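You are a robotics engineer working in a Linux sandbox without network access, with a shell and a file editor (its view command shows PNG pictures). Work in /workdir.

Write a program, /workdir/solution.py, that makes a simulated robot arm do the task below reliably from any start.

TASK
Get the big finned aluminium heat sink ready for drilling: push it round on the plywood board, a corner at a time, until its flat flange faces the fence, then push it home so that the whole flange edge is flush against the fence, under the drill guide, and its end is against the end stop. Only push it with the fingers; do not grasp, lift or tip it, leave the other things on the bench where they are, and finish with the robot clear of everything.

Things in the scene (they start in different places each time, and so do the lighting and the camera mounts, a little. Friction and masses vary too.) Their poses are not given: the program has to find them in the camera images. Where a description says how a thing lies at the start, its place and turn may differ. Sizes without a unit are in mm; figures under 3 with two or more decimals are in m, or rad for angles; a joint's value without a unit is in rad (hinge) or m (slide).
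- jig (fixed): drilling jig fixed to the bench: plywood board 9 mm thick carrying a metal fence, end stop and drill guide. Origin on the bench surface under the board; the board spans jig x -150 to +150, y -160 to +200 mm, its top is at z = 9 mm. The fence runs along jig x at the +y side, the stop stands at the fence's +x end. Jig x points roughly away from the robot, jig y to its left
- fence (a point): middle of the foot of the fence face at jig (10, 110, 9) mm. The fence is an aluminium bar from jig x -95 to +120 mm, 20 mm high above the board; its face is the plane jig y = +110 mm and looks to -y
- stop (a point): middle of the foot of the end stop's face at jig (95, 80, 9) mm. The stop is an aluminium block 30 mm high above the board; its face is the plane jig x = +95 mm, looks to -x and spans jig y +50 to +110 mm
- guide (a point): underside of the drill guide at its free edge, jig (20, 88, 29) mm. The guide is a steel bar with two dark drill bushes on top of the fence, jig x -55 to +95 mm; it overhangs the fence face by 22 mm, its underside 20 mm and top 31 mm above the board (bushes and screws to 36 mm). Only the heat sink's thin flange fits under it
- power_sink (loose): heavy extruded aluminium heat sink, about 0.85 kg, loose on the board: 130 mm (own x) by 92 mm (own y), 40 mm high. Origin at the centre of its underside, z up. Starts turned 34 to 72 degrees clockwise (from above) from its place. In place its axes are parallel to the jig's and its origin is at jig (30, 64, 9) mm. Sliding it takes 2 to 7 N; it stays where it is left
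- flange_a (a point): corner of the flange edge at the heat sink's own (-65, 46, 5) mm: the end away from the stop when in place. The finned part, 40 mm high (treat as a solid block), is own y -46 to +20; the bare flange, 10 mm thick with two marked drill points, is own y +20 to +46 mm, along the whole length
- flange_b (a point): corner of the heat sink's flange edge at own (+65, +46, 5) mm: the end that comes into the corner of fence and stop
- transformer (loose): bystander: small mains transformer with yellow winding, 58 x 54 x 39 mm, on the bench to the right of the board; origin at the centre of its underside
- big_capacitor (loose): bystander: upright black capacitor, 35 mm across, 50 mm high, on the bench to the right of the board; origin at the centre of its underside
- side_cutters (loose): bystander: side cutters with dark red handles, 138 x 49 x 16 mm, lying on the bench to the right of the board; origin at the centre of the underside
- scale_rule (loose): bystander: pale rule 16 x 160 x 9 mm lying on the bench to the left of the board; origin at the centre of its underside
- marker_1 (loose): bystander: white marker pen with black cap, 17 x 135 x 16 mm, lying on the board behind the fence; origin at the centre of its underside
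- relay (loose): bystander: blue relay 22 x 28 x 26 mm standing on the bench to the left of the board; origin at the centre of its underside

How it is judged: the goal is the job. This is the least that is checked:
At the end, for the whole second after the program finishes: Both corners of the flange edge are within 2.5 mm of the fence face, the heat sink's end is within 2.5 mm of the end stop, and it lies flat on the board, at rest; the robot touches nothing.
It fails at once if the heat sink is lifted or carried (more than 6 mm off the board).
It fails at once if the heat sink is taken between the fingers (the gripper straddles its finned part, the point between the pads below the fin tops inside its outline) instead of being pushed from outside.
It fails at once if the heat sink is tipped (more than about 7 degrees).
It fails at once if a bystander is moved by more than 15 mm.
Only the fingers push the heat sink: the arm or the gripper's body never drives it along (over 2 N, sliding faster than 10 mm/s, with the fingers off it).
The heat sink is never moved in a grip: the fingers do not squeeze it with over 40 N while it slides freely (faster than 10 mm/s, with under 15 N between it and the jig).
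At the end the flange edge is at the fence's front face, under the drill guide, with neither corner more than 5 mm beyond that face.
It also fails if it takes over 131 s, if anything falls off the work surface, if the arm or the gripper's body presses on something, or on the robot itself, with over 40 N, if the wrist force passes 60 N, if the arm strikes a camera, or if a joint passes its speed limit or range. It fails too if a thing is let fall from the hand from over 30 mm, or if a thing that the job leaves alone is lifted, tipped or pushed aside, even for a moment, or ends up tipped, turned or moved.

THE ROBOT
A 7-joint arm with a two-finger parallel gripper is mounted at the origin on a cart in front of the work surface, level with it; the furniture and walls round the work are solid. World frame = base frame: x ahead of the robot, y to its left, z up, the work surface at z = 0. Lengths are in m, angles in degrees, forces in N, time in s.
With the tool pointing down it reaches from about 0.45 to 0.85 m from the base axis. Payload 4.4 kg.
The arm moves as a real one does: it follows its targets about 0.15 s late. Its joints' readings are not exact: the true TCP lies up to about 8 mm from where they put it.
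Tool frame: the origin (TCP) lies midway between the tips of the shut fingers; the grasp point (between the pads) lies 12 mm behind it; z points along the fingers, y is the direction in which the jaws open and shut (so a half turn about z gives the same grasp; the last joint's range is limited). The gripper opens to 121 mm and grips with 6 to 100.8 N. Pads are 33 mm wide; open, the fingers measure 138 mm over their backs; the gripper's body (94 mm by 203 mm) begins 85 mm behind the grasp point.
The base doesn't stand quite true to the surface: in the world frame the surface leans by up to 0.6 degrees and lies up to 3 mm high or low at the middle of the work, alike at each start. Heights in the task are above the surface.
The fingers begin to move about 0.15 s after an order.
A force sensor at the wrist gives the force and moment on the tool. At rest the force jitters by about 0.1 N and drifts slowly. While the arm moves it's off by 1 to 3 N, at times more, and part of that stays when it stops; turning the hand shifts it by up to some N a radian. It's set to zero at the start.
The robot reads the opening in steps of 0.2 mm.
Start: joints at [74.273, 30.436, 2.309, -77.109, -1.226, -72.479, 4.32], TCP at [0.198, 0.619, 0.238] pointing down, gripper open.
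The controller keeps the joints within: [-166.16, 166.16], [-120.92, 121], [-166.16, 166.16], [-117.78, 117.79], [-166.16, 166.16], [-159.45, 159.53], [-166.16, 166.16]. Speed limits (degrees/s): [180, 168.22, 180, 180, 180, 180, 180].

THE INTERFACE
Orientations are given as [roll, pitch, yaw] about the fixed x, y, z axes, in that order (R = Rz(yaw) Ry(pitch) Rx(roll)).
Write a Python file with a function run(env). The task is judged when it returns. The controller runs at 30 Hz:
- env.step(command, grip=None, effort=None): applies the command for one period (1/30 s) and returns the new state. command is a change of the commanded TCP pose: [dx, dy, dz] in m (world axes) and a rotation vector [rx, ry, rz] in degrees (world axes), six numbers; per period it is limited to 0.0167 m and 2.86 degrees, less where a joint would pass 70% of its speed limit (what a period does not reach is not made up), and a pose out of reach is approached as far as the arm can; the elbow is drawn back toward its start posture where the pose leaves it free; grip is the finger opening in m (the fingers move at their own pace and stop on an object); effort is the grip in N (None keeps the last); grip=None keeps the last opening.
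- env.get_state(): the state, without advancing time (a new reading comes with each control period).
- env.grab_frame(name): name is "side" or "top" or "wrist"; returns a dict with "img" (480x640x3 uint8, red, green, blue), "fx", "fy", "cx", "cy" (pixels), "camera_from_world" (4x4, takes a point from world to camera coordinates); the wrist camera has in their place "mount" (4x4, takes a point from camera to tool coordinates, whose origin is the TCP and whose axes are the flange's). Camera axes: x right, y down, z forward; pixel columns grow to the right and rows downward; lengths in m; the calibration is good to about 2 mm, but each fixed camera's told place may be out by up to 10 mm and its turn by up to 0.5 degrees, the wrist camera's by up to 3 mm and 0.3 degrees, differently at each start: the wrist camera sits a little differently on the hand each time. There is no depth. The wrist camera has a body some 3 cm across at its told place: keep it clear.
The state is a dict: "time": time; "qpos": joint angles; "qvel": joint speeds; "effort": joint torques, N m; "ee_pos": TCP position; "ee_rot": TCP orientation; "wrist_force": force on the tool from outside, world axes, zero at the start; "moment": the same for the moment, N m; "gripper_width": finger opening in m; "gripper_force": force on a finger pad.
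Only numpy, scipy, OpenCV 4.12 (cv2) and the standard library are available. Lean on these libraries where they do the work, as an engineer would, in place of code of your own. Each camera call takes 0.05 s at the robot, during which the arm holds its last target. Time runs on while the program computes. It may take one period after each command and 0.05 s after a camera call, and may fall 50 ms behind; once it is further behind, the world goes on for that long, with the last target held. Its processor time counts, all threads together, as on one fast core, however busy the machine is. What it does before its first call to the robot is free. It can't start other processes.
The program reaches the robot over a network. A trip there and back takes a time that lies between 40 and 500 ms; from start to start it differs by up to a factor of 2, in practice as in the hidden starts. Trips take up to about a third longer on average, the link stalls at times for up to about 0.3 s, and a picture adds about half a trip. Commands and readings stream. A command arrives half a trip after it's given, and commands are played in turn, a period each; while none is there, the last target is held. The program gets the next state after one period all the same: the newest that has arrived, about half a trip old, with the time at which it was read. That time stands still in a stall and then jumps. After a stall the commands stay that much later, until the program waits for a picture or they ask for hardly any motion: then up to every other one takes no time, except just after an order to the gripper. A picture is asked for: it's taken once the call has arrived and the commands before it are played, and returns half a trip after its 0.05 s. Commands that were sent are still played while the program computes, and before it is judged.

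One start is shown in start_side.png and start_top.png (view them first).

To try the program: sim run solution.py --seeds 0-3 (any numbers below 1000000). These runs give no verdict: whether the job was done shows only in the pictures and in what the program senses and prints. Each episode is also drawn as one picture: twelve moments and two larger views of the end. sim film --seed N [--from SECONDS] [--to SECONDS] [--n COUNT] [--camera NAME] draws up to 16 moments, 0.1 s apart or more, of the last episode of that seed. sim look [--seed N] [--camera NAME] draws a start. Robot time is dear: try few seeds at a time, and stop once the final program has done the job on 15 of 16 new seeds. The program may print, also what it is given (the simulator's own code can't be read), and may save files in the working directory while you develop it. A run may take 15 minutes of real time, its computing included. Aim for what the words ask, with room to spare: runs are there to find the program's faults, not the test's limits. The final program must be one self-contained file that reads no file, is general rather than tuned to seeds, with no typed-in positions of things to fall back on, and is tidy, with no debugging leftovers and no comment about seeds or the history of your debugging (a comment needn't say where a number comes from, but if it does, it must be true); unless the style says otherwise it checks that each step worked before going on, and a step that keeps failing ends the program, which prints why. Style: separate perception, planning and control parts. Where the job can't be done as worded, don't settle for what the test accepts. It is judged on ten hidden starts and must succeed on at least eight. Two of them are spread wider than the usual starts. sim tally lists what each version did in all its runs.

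View /workdir/start_side.png

View /workdir/start_top.png

```bash
cd /workdir; ls -la; sim --help; sim run --help; sim look --help; sim film --help; python3 -V; nproc
```

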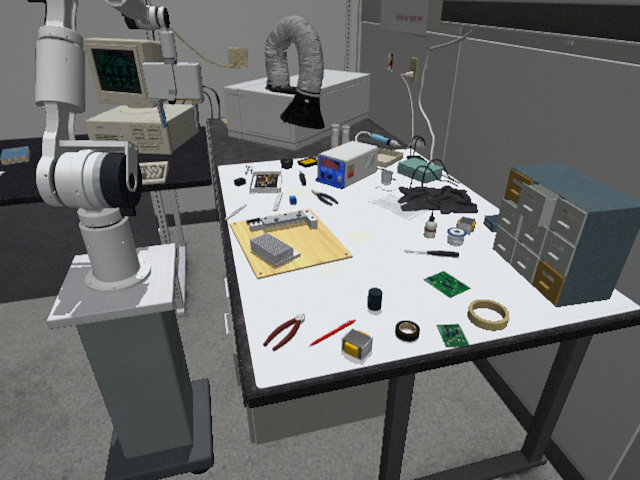

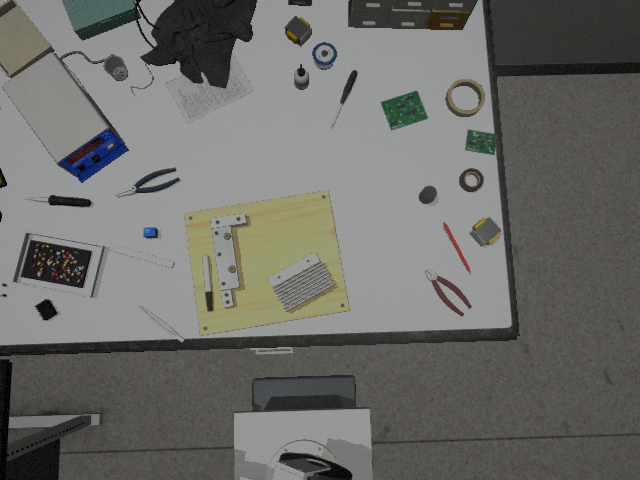

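```text
total 980
drwxr-xr-x  3 agent agent   4096 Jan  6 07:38 .
drwxr-xr-x 23 root  root    4096 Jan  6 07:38 ..
drwxr-xr-x  2 agent agent   4096 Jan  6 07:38 pics
-rw-r--r--  1 agent agent 512946 Jan  1  1970 start_side.png
-rw-r--r--  1 agent agent 473725 Jan  1  1970 start_top.png
usage: sim [-h] {run,look,film,tally} ...

positional arguments:
  {run,look,film,tally}

options:
  -h, --help            show this help message and exit
usage: sim run [-h] [--seeds SEEDS] [--film] program

positional arguments:
  program

options:
  -h, --help     show this help message and exit
  --seeds SEEDS
  --film
usage: sim look [-h] [--seed SEED] [--camera CAMERA]

options:
  -h, --help       show this help message and exit
  --seed SEED
  --camera CAMERA
usage: sim film [-h] [--seed SEED] [--from START] [--to STOP] [--n N]
                [--camera CAMERA]

options:
  -h, --help       show this help message and exit
  --seed SEED
  --from START
  --to STOP
  --n N
  --camera CAMERA
Python 3.13.15
4
```

```bash
cd /workdir; mkdir -p dev data; cat > dev/cap.py <<'E'
import numpy as np, pickle, time, os
def run(env):
    s=env.get_state(); print(s)
    d={n:env.grab_frame(n) for n in ("top","side","wrist")}
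    for n,f in d.items(): print(n,{k:v for k,v in f.items() if k!='img'})
    print(env.get_state()['time'])
    pickle.dump(d,open('/workdir/data/start_%d.pkl'%len(os.listdir('/workdir/data')),'wb'))
E
sim run dev/cap.py --seeds 0-1; ls data pics; for i in 2 3 4 5; do sim look --seed $i --camera top; done
```

```text
seed 0: ran (3.1 s)
  peaks (forces smoothed over 0.04 s; joint_speed as a share of its limit): {'wrist_N': 0.04, 'joint_speed': 0.0}
  printed:
    {'time': 0.0, 'qpos': array([ 74.27265271,  30.47408558,   2.3136556 , -77.11015721,
            -1.21862971, -72.48127831,   4.32084728]), 'qvel': array([-0.03582695, -0.00824619, -0.02873381,  0.00234772,  0.02320334,
            0.09578778,  0.00727123]), 'effort': array([ -0.40281358, -45.8914233 ,  -2.16624806,  18.33697709,
            -1.06668741,   0.06188395,   0.06829587]), 'ee_pos': array([0.19741579, 0.6192442 , 0.23802692]), 'ee_rot': array([-1.79991849e+02,  4.20341768e-02,  7.23138535e+01]), 'wrist_force': array([0., 0., 0.]), 'moment': array([-0.00202664, -0.0013109 , -0.00304838]), 'gripper_force': 0.0, 'gripper_width': 0.12110900000000001}
    top {'fx': 554.4667383237061, 'fy': 554.4667383237061, 'cx': 312.632614031299, 'cy': 234.59373245472588, 'camera_from_world': array([[-2.20900061e-04, -9.99983557e-01,  5.73033004e-03,
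            -2.41589477e-03],
           [-9.85391159e-01, -7.58241603e-04, -1.70304694e-01,
             5.84303151e-01],
           [ 1.70306238e-01, -5.68423688e-03, -9.85374789e-01,
             1.26707633e+00],
           [ 0.00000000e+00,  0.00000000e+00,  0.00000000e+00,
             1.00000000e+00]])}
    side {'fx': 430.3839463133151, 'fy': 430.3839463133151, 'cx': 321.7847443616702, 'cy': 243.953634184171, 'camera_from_world': array([[ 0.965273  , -0.2595127 , -0.03001998, -0.54810003],
           [-0.15392702, -0.47213389, -0.86798391,  0.11868172],
           [ 0.21107939,  0.84246232, -0.49568411,  1.23820298],
           [ 0.        ,  0.        ,  0.        ,  1.        ]])}
    wrist {'fx': 408.18124776069334, 'fy': 408.18124776069334, 'cx': 322.89859633099474, 'cy': 239.71736201401492, 'mount': array([[ 9.46739107e-05, -9.74465526e-01, -2.24537144e-01,
             7.38868066e-02],
           [ 9.99999650e-01,  2.78930070e-04, -7.88884444e-04,
             2.49940530e-02],
           [ 8.31370856e-04, -2.24536990e-01,  9.74465212e-01,
            -2.11834021e-01],
           [ 0.00000000e+00,  0.00000000e+00,  0.00000000e+00,
             1.00000000e+00]])}
    1.625
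seed 1: ran (2.8 s)
  peaks (forces smoothed over 0.04 s; joint_speed as a share of its limit): {'wrist_N': 0.04, 'joint_speed': 0.0}
  printed:
    {'time': 0.0, 'qpos': array([ 74.27313266,  30.47452543,   2.31298626, -77.11063495,
            -1.21849413, -72.48000881,   4.31989862]), 'qvel': array([-0.03039614,  0.00554612,  0.04212166,  0.03447613,  0.02786519,
            0.06759763,  0.01791118]), 'effort': array([ -0.39283803, -45.81719577,  -2.13056418,  18.42533667,
            -1.00056645,   0.09039253,   0.06713367]), 'ee_pos': array([0.19741683, 0.61924689, 0.23801926]), 'ee_rot': array([-1.79992011e+02,  4.16823956e-02,  7.23146738e+01]), 'wrist_force': array([0., 0., 0.]), 'moment': array([ 0.00300817, -0.00688256,  0.00203628]), 'gripper_force': 0.0, 'gripper_width': 0.12110900000000001}
    top {'fx': 554.4667383237061, 'fy': 554.4667383237061, 'cx': 312.632614031299, 'cy': 234.59373245472588, 'camera_from_world': array([[-0.01892533, -0.99980841,  0.0049972 , -0.00396385],
           [-0.98904041,  0.01798905, -0.14654506,  0.54737195],
           [ 0.14642709, -0.00771585, -0.98919137,  1.27401841],
           [ 0.        ,  0.        ,  0.        ,  1.        ]])}
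    side {'fx': 430.3839463133151, 'fy': 430.3839463133151, 'cx': 321.7847443616702, 'cy': 243.953634184171, 'camera_from_world': array([[ 0.96939474, -0.24490697, -0.01715876, -0.55756999],
           [-0.1429955 , -0.5064302 , -0.85034154,  0.08939561],
           [ 0.19956486,  0.82677024, -0.52595137,  1.24992432],
           [ 0.        ,  0.        ,  0.        ,  1.        ]])}
    wrist {'fx': 408.18124776069334, 'fy': 408.18124776069334, 'cx': 322.89859633099474, 'cy': 239.71736201401492, 'mount': array([[ 9.46739107e-05, -9.74465526e-01, -2.24537144e-01,
             7.38865736e-02],
           [ 9.99999650e-01,  2.78930070e-04, -7.88884444e-04,
             2.49965327e-02],
           [ 8.31370856e-04, -2.24536990e-01,  9.74465212e-01,
            -2.11833167e-01],
           [ 0.00000000e+00,  0.00000000e+00,  0.00000000e+00,
             1.00000000e+00]])}
    1.325
2 run
data:
start_0.pkl
start_1.pkl

pics:
picture: /workdir/pics/look_1.png
picture: /workdir/pics/look_2.png
picture: /workdir/pics/look_3.png
picture: /workdir/pics/look_4.png
```

```bash
cd /workdir; python3 -c "
import cv2,numpy as np,pickle
ims=[cv2.imread(f'pics/look_{i}.png') for i in range(1,5)]
print([i.shape for i in ims])
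cv2.imwrite('v.png',np.vstack([np.hstack(ims[:2]),np.hstack(ims[2:])]))
d=pickle.load(open('data/start_0.pkl','rb'))
a=cv2.resize(d['top']['img'][160:370,140:420,::-1],None,fx=4,fy=4,interpolation=cv2.INTER_CUBIC)
cv2.imwrite('v2.png',a)
cv2.imwrite('v3.png',np.hstack([d['wrist']['img'][...,::-1],d['side']['img'][...,::-1]]))
"
```

View /workdir/v.png

View /workdir/v2.png

View /workdir/v3.png

```text
[(480, 640, 3), (480, 640, 3), (480, 640, 3), (480, 640, 3)]
```

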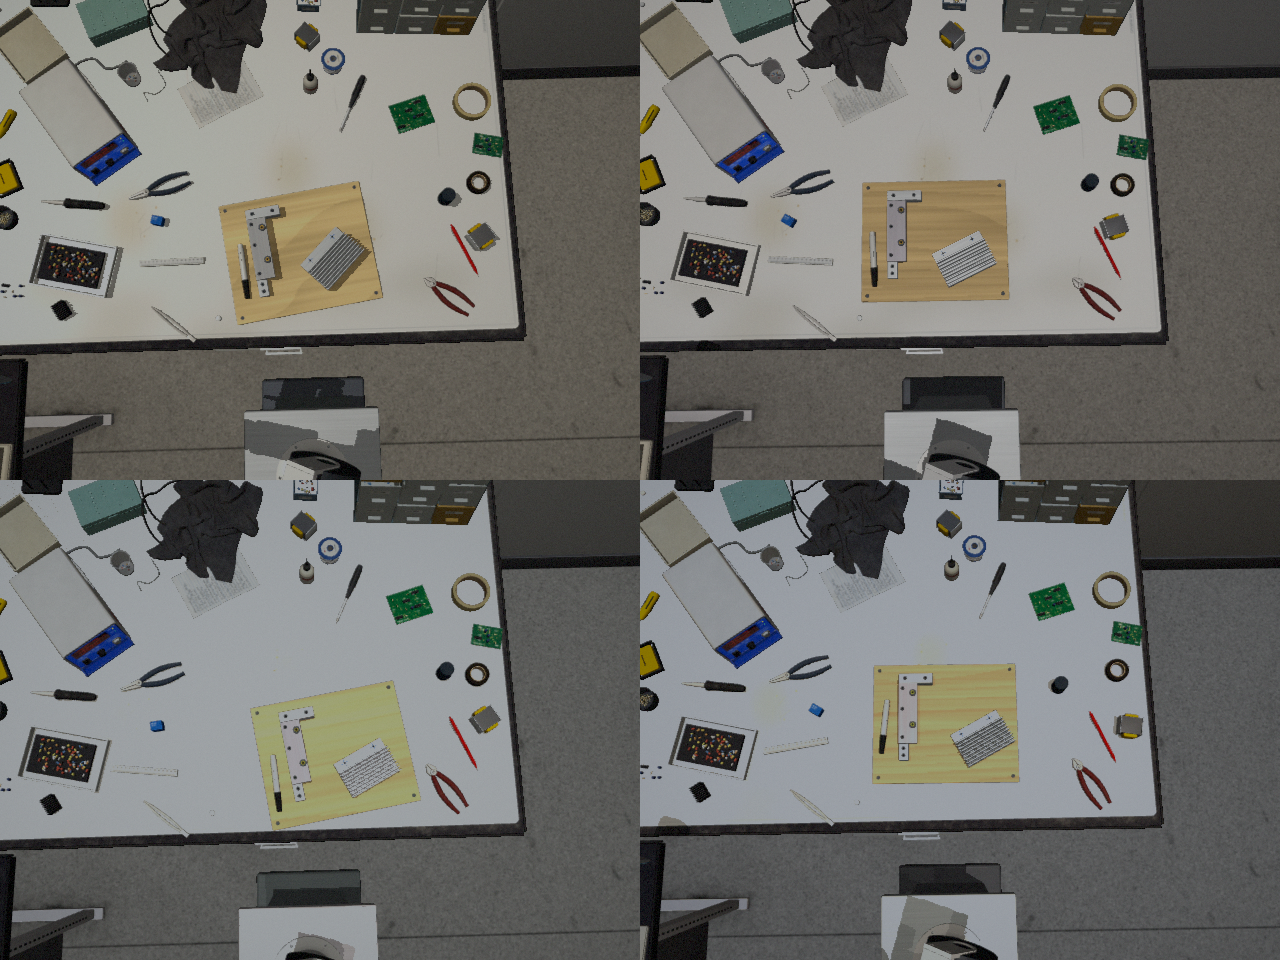

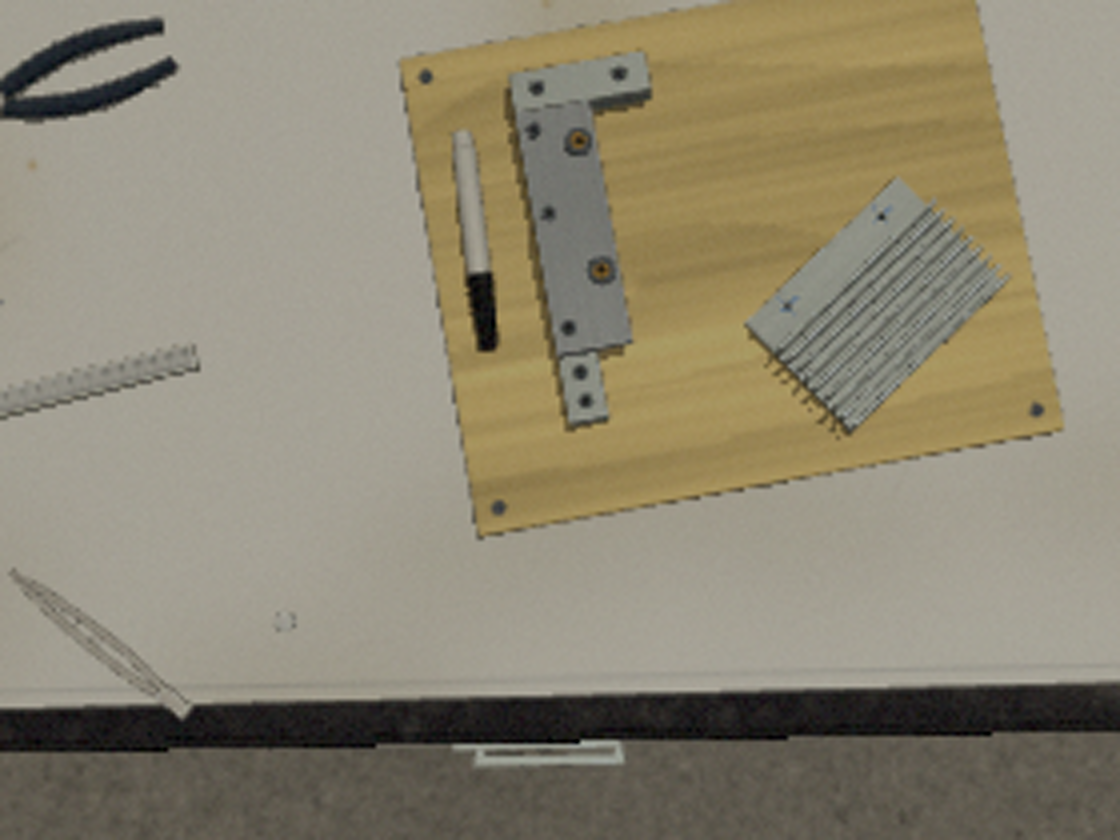

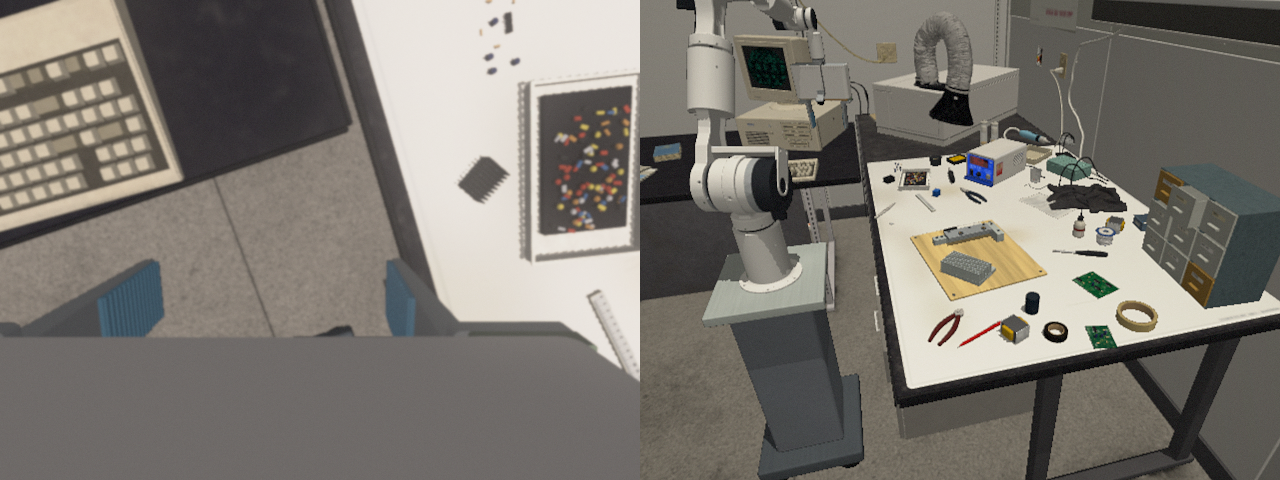

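```bash
cd /workdir; cat > dev/t1.py <<'E'
import cv2,numpy as np,pickle
def back(f,uv,z):
    T=np.linalg.inv(f['camera_from_world']); uv=np.asarray(uv,float)
    d=np.c_[(uv[:,0]-f['cx'])/f['fx'],(uv[:,1]-f['cy'])/f['fy'],np.ones(len(uv))]@T[:3,:3].T
    return T[:3,3]+d*((z-T[2,3])/d[:,2])[:,None]
def wood(img):
    a=img.astype(np.float32); return ((a[...,0]+a[...,1])/2-a[...,2])/((a[...,0]+a[...,1])/2+8)
def coarse(f):
    m=(wood(f['img'])>0.25).astype(np.uint8)
    cs,h=cv2.findContours(m,cv2.RETR_EXTERNAL,cv2.CHAIN_APPROX_NONE)
    c=max(cs,key=cv2.contourArea)
    r=cv2.minAreaRect((back(f,c[:,0],.009)[:,:2]*1000).astype(np.float32))
    hull=np.zeros_like(m); cv2.fillConvexPoly(hull,cv2.convexHull(c),1)
    hull=cv2.erode(hull,np.ones((3,3)))
    cs,h=cv2.findContours(cv2.morphologyEx(hull&(1-m),cv2.MORPH_OPEN,np.ones((3,3))),cv2.RETR_EXTERNAL,cv2.CHAIN_APPROX_NONE)
    c=max(cs,key=cv2.contourArea)
    return r,cv2.minAreaRect((back(f,c[:,0],.03)[:,:2]*1000).astype(np.float32))
if __name__=='__main__':
    for i in range(2):
        f=pickle.load(open(f'data/start_{i}.pkl','rb'))['top']; print(coarse(f))
    o=[]
    for p in ['start_top.png']+[f'pics/look_{i}.png' for i in range(1,5)]:
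        f['img']=cv2.imread(p)[...,::-1]; print(coarse(f)); o.append(wood(f['img'])[150:360,160:440])
    cv2.imwrite('v.png',np.clip(np.hstack(o)*300+50,0,255))
E
python3 dev/t1.py
```

View /workdir/v.png

```text
(((586.8323974609375, -36.677886962890625), (298.6009216308594, 357.03216552734375), 9.20241641998291), ((545.7357788085938, -124.01948547363281), (91.0844497680664, 132.1414794921875), 42.93496322631836))
(((591.30029296875, 66.05086517333984), (298.4013366699219, 359.1336669921875), 0.3227861523628235), ((544.574951171875, 2.4229660034179688), (92.30641174316406, 133.2834014892578), 45.54008102416992))
(((526.330810546875, 112.35405731201172), (299.3488464355469, 359.18701171875), 9.47252368927002), ((475.9140930175781, 26.99933624267578), (94.03509521484375, 135.6199951171875), 29.250062942504883))
(((550.526611328125, 29.894760131835938), (294.6401062011719, 354.2720642089844), 10.658193588256836), ((532.8711547851562, -48.188232421875), (91.22055053710938, 131.20138549804688), 47.89360809326172))
(((579.1179809570312, 42.37239074707031), (296.03363037109375, 354.71441650390625), 1.0799837112426758), ((530.1826171875, -29.910400390625), (90.6712646484375, 130.51513671875), 26.656007766723633))
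(((495.99700927734375, -53.96644592285156), (298.4153137207031, 358.9420471191406), 11.420537948608398), ((461.9976806640625, -130.16143798828125), (93.05972290039062, 132.92938232421875), 29.997323989868164))
(((572.2467041015625, 16.449859619140625), (291.8951721191406, 350.6865539550781), 0.8602306246757507), ((531.6738891601562, -73.58428955078125), (90.45787811279297, 129.67391967773438), 29.575239181518555))
[ WARN:0@0.089] global loadsave.cpp:1063 imwrite_ Unsupported depth image for selected encoder is fallbacked to CV_8U.
```

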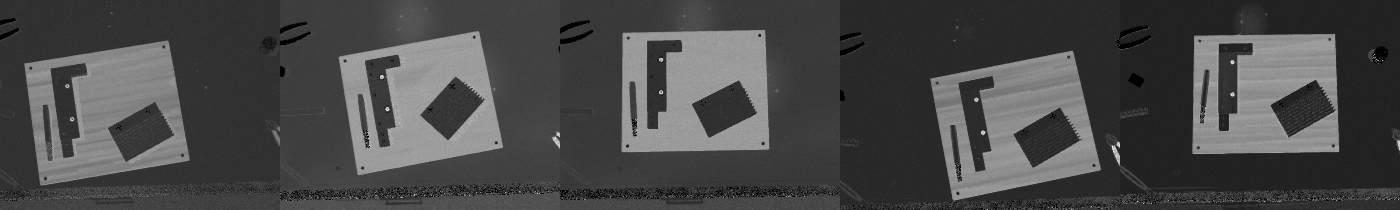

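```bash
cd /workdir; cat > dev/ex.py <<'E'
import cv2,numpy as np,pickle,os
from scipy.spatial.transform import Rotation as Rot
def back(f,uv,z):
    T=np.linalg.inv(f['camera_from_world']); uv=np.asarray(uv,float)
    d=np.c_[(uv[:,0]-f['cx'])/f['fx'],(uv[:,1]-f['cy'])/f['fy'],np.ones(len(uv))]@T[:3,:3].T
    return T[:3,3]+d*((z-T[2,3])/d[:,2])[:,None]
def run(env):
    log=[];fr=[]
    s=env.get_state(); P=s['ee_pos'].copy(); R=Rot.from_euler('xyz',s['ee_rot'],degrees=True)
    def step(c,**k):
        s=env.step(c,**k); log.append((P.copy(),R.as_rotvec(),s)); return s
    def move(p,yaw,v=.3,tilt=0,**k):
        nonlocal P,R
        R1=Rot.from_euler('xyz',[180,-tilt,yaw],degrees=True); dr=(R1*R.inv()).as_rotvec(degrees=True); d=np.array(p)-P
        n=int(max(np.linalg.norm(d)/v,np.linalg.norm(dr)/60,.1)*45)
        u=np.diff((1-np.cos(np.linspace(0,np.pi,n+1)))/2)
        for a in u:
            P=P+a*d; R=Rot.from_rotvec(a*dr,degrees=True)*R; step(np.r_[a*d,a*dr],**k)
    def wait(t):
        for _ in range(int(t*30)): s=step(np.zeros(6))
        return s
    def snap(names=('wrist',)):
        wait(.5)
        for n in names:
            f=env.grab_frame(n); f['name']=n; f['s']=env.get_state(); f['P']=P.copy(); fr.append(f)
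        s=f['s']; print(round(s['time'],2),(1000*(s['ee_pos']-P)).round(2),s['ee_rot'].round(2),s['wrist_force'].round(1),s['qpos'].round(0))
    snap(('top',))
    c=np.array([.5457,-.124]); th=np.radians(-47.07)
    ex=np.array([np.cos(th),np.sin(th)]); ey=np.array([-ex[1],ex[0]])
    move([.55,-.10,.22],90,grip=0,effort=40); snap(('wrist','side','top'))
    move([.55,-.12,.12],90,tilt=10); snap()
    move([.42,-.12,.12],43); snap()
    move([.62,-.05,.06],90); snap()
    move([.62,-.05,.025],90); snap(('wrist','side'))
    f0=wait(.3)['wrist_force']
    for i in range(400):
        P=P+[0,0,-.00015]; s=step([0,0,-.00015,0,0,0])
        if (s['wrist_force']-f0)[2]>4: break
    snap()
    move([.62,-.05,.08],90)
    p=c+.05*ex-.08*ey
    move([*p,.08],43,tilt=8); snap()
    move([*p,.023],43,tilt=8); snap(('wrist','side'))
    for k in range(3):
        a=np.radians(43+10*k); p=p+.03*np.array([np.cos(a),np.sin(a)])
        move([*p,.023],43+10*k,v=.04,tilt=8); snap(('wrist','side'))
    move([*p,.023],63,v=.04,tilt=8)
    move([*(p-.01*ey),.1],63,tilt=8,grip=.08); snap()
    pickle.dump((log,fr),open('/workdir/data/ex0.pkl','wb'))
E
sim run dev/ex.py --seeds 0; python3 -c "
import cv2,numpy as np,pickle
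log,fr=pickle.load(open('data/ex0.pkl','rb'))
w=[f['img'][...,::-1] for f in fr if f['name']=='wrist']; print(len(w))
w=w+[w[0]*0]*(12-len(w))
cv2.imwrite('v.png',np.vstack([np.hstack(w[i:i+3]) for i in range(0,12,3)]))
w=[cv2.resize(f['img'][150:330,220:420,::-1],None,fx=3,fy=3,interpolation=2) for f in fr if f['name']=='side']
cv2.imwrite('v2.png',np.vstack([np.hstack(w[i:i+3]) for i in range(0,6,3)]))
"; python3 -c "import matplotlib"
```

View /workdir/v.png

View /workdir/v2.png

```text
seed 0: ran (38.69 s, 0.06 s of it while the program computed)
  peaks (forces smoothed over 0.04 s; joint_speed as a share of its limit): {'wrist_N': 28.25, 'joint_speed': 0.35}
  printed:
    0.91 [-0.    0.02  0.  ] [-1.7999e+02  4.0000e-02  7.2310e+01] [ 0.1 -0.1  0.1] [ 74.  30.   2. -77.  -1. -72.   4.]
    7.32 [0.11 0.04 0.45] [ 1.7999e+02 -4.0000e-02  9.0000e+01] [-1.9  0.1 -0.3] [  -0.   24.   -9.  -92.    4.  -65. -100.]
    8.93 [0.28 0.41 0.67] [179.97 -10.05  90.04] [-2.3  0.2  0.9] [ -13.   31.   -2.  -96.   13.  -57. -113.]
    11.15 [ 0.22 -0.13  0.63] [ 1.7998e+02 -7.0000e-02  4.2970e+01] [ 2.7 -1.2 -0.2] [   6.   23.  -22. -114.   12.  -45.  -66.]
    13.43 [ 0.13 -0.03  0.55] [ 1.7998e+02 -4.0000e-02  9.0010e+01] [-2.1 -0.   0. ] [  0.  38.  -2. -93.   2. -49. -93.]
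    15.35 [0.19 0.03 0.66] [ 1.7997e+02 -4.0000e-02  9.0000e+01] [-2.  -0.1  0. ] [  0.  41.  -2. -94.   2. -45. -93.]
    22.07 [ 0.13 -0.01  2.91] [-1.800e+02 -3.000e-02  8.999e+01] [-9.2  3.5 27. ] [ -0.  42.  -1. -95.   1. -43. -92.]
    24.86 [0.21 0.22 0.48] [179.99  -8.05  43.01] [ 2.9 -1.1  1. ] [ -19.   32.   -7. -102.   16.  -44.  -79.]
    26.92 [0.15 0.01 0.52] [179.99  -8.05  43.  ] [ 2.7 -1.4  0.7] [ -20.   36.   -5. -105.   17.  -37.  -80.]
    30.03 [ 0.09 -0.    0.46] [179.99  -8.04  43.  ] [ 2.8 -1.2  0.7] [ -19.   37.   -3. -103.   15.  -38.  -76.]
    32.78 [0.07 0.05 0.46] [-179.99   -8.04   53.  ] [ 1.8 -0.7  1.1] [ -19.   37.    1. -102.   12.  -39.  -80.]
    35.54 [0.11 0.03 0.46] [179.99  -8.04  63.  ] [ 1.  -0.2  0.9] [ -18.   37.    3. -101.    9.  -41.  -85.]
    37.16 [-0.27  0.06 -0.45] [-179.92   -8.02   62.99] [ 1.  -0.1  0.9] [-18.  31.   2. -98.   9. -50. -85.]
seed 0 drawn, picture: /workdir/pics/film_3_0.png
1 run
12
Traceback (most recent call last):
  File "<string>", line 1, in <module>
    import matplotlib
ModuleNotFoundError: No module named 'matplotlib'
```

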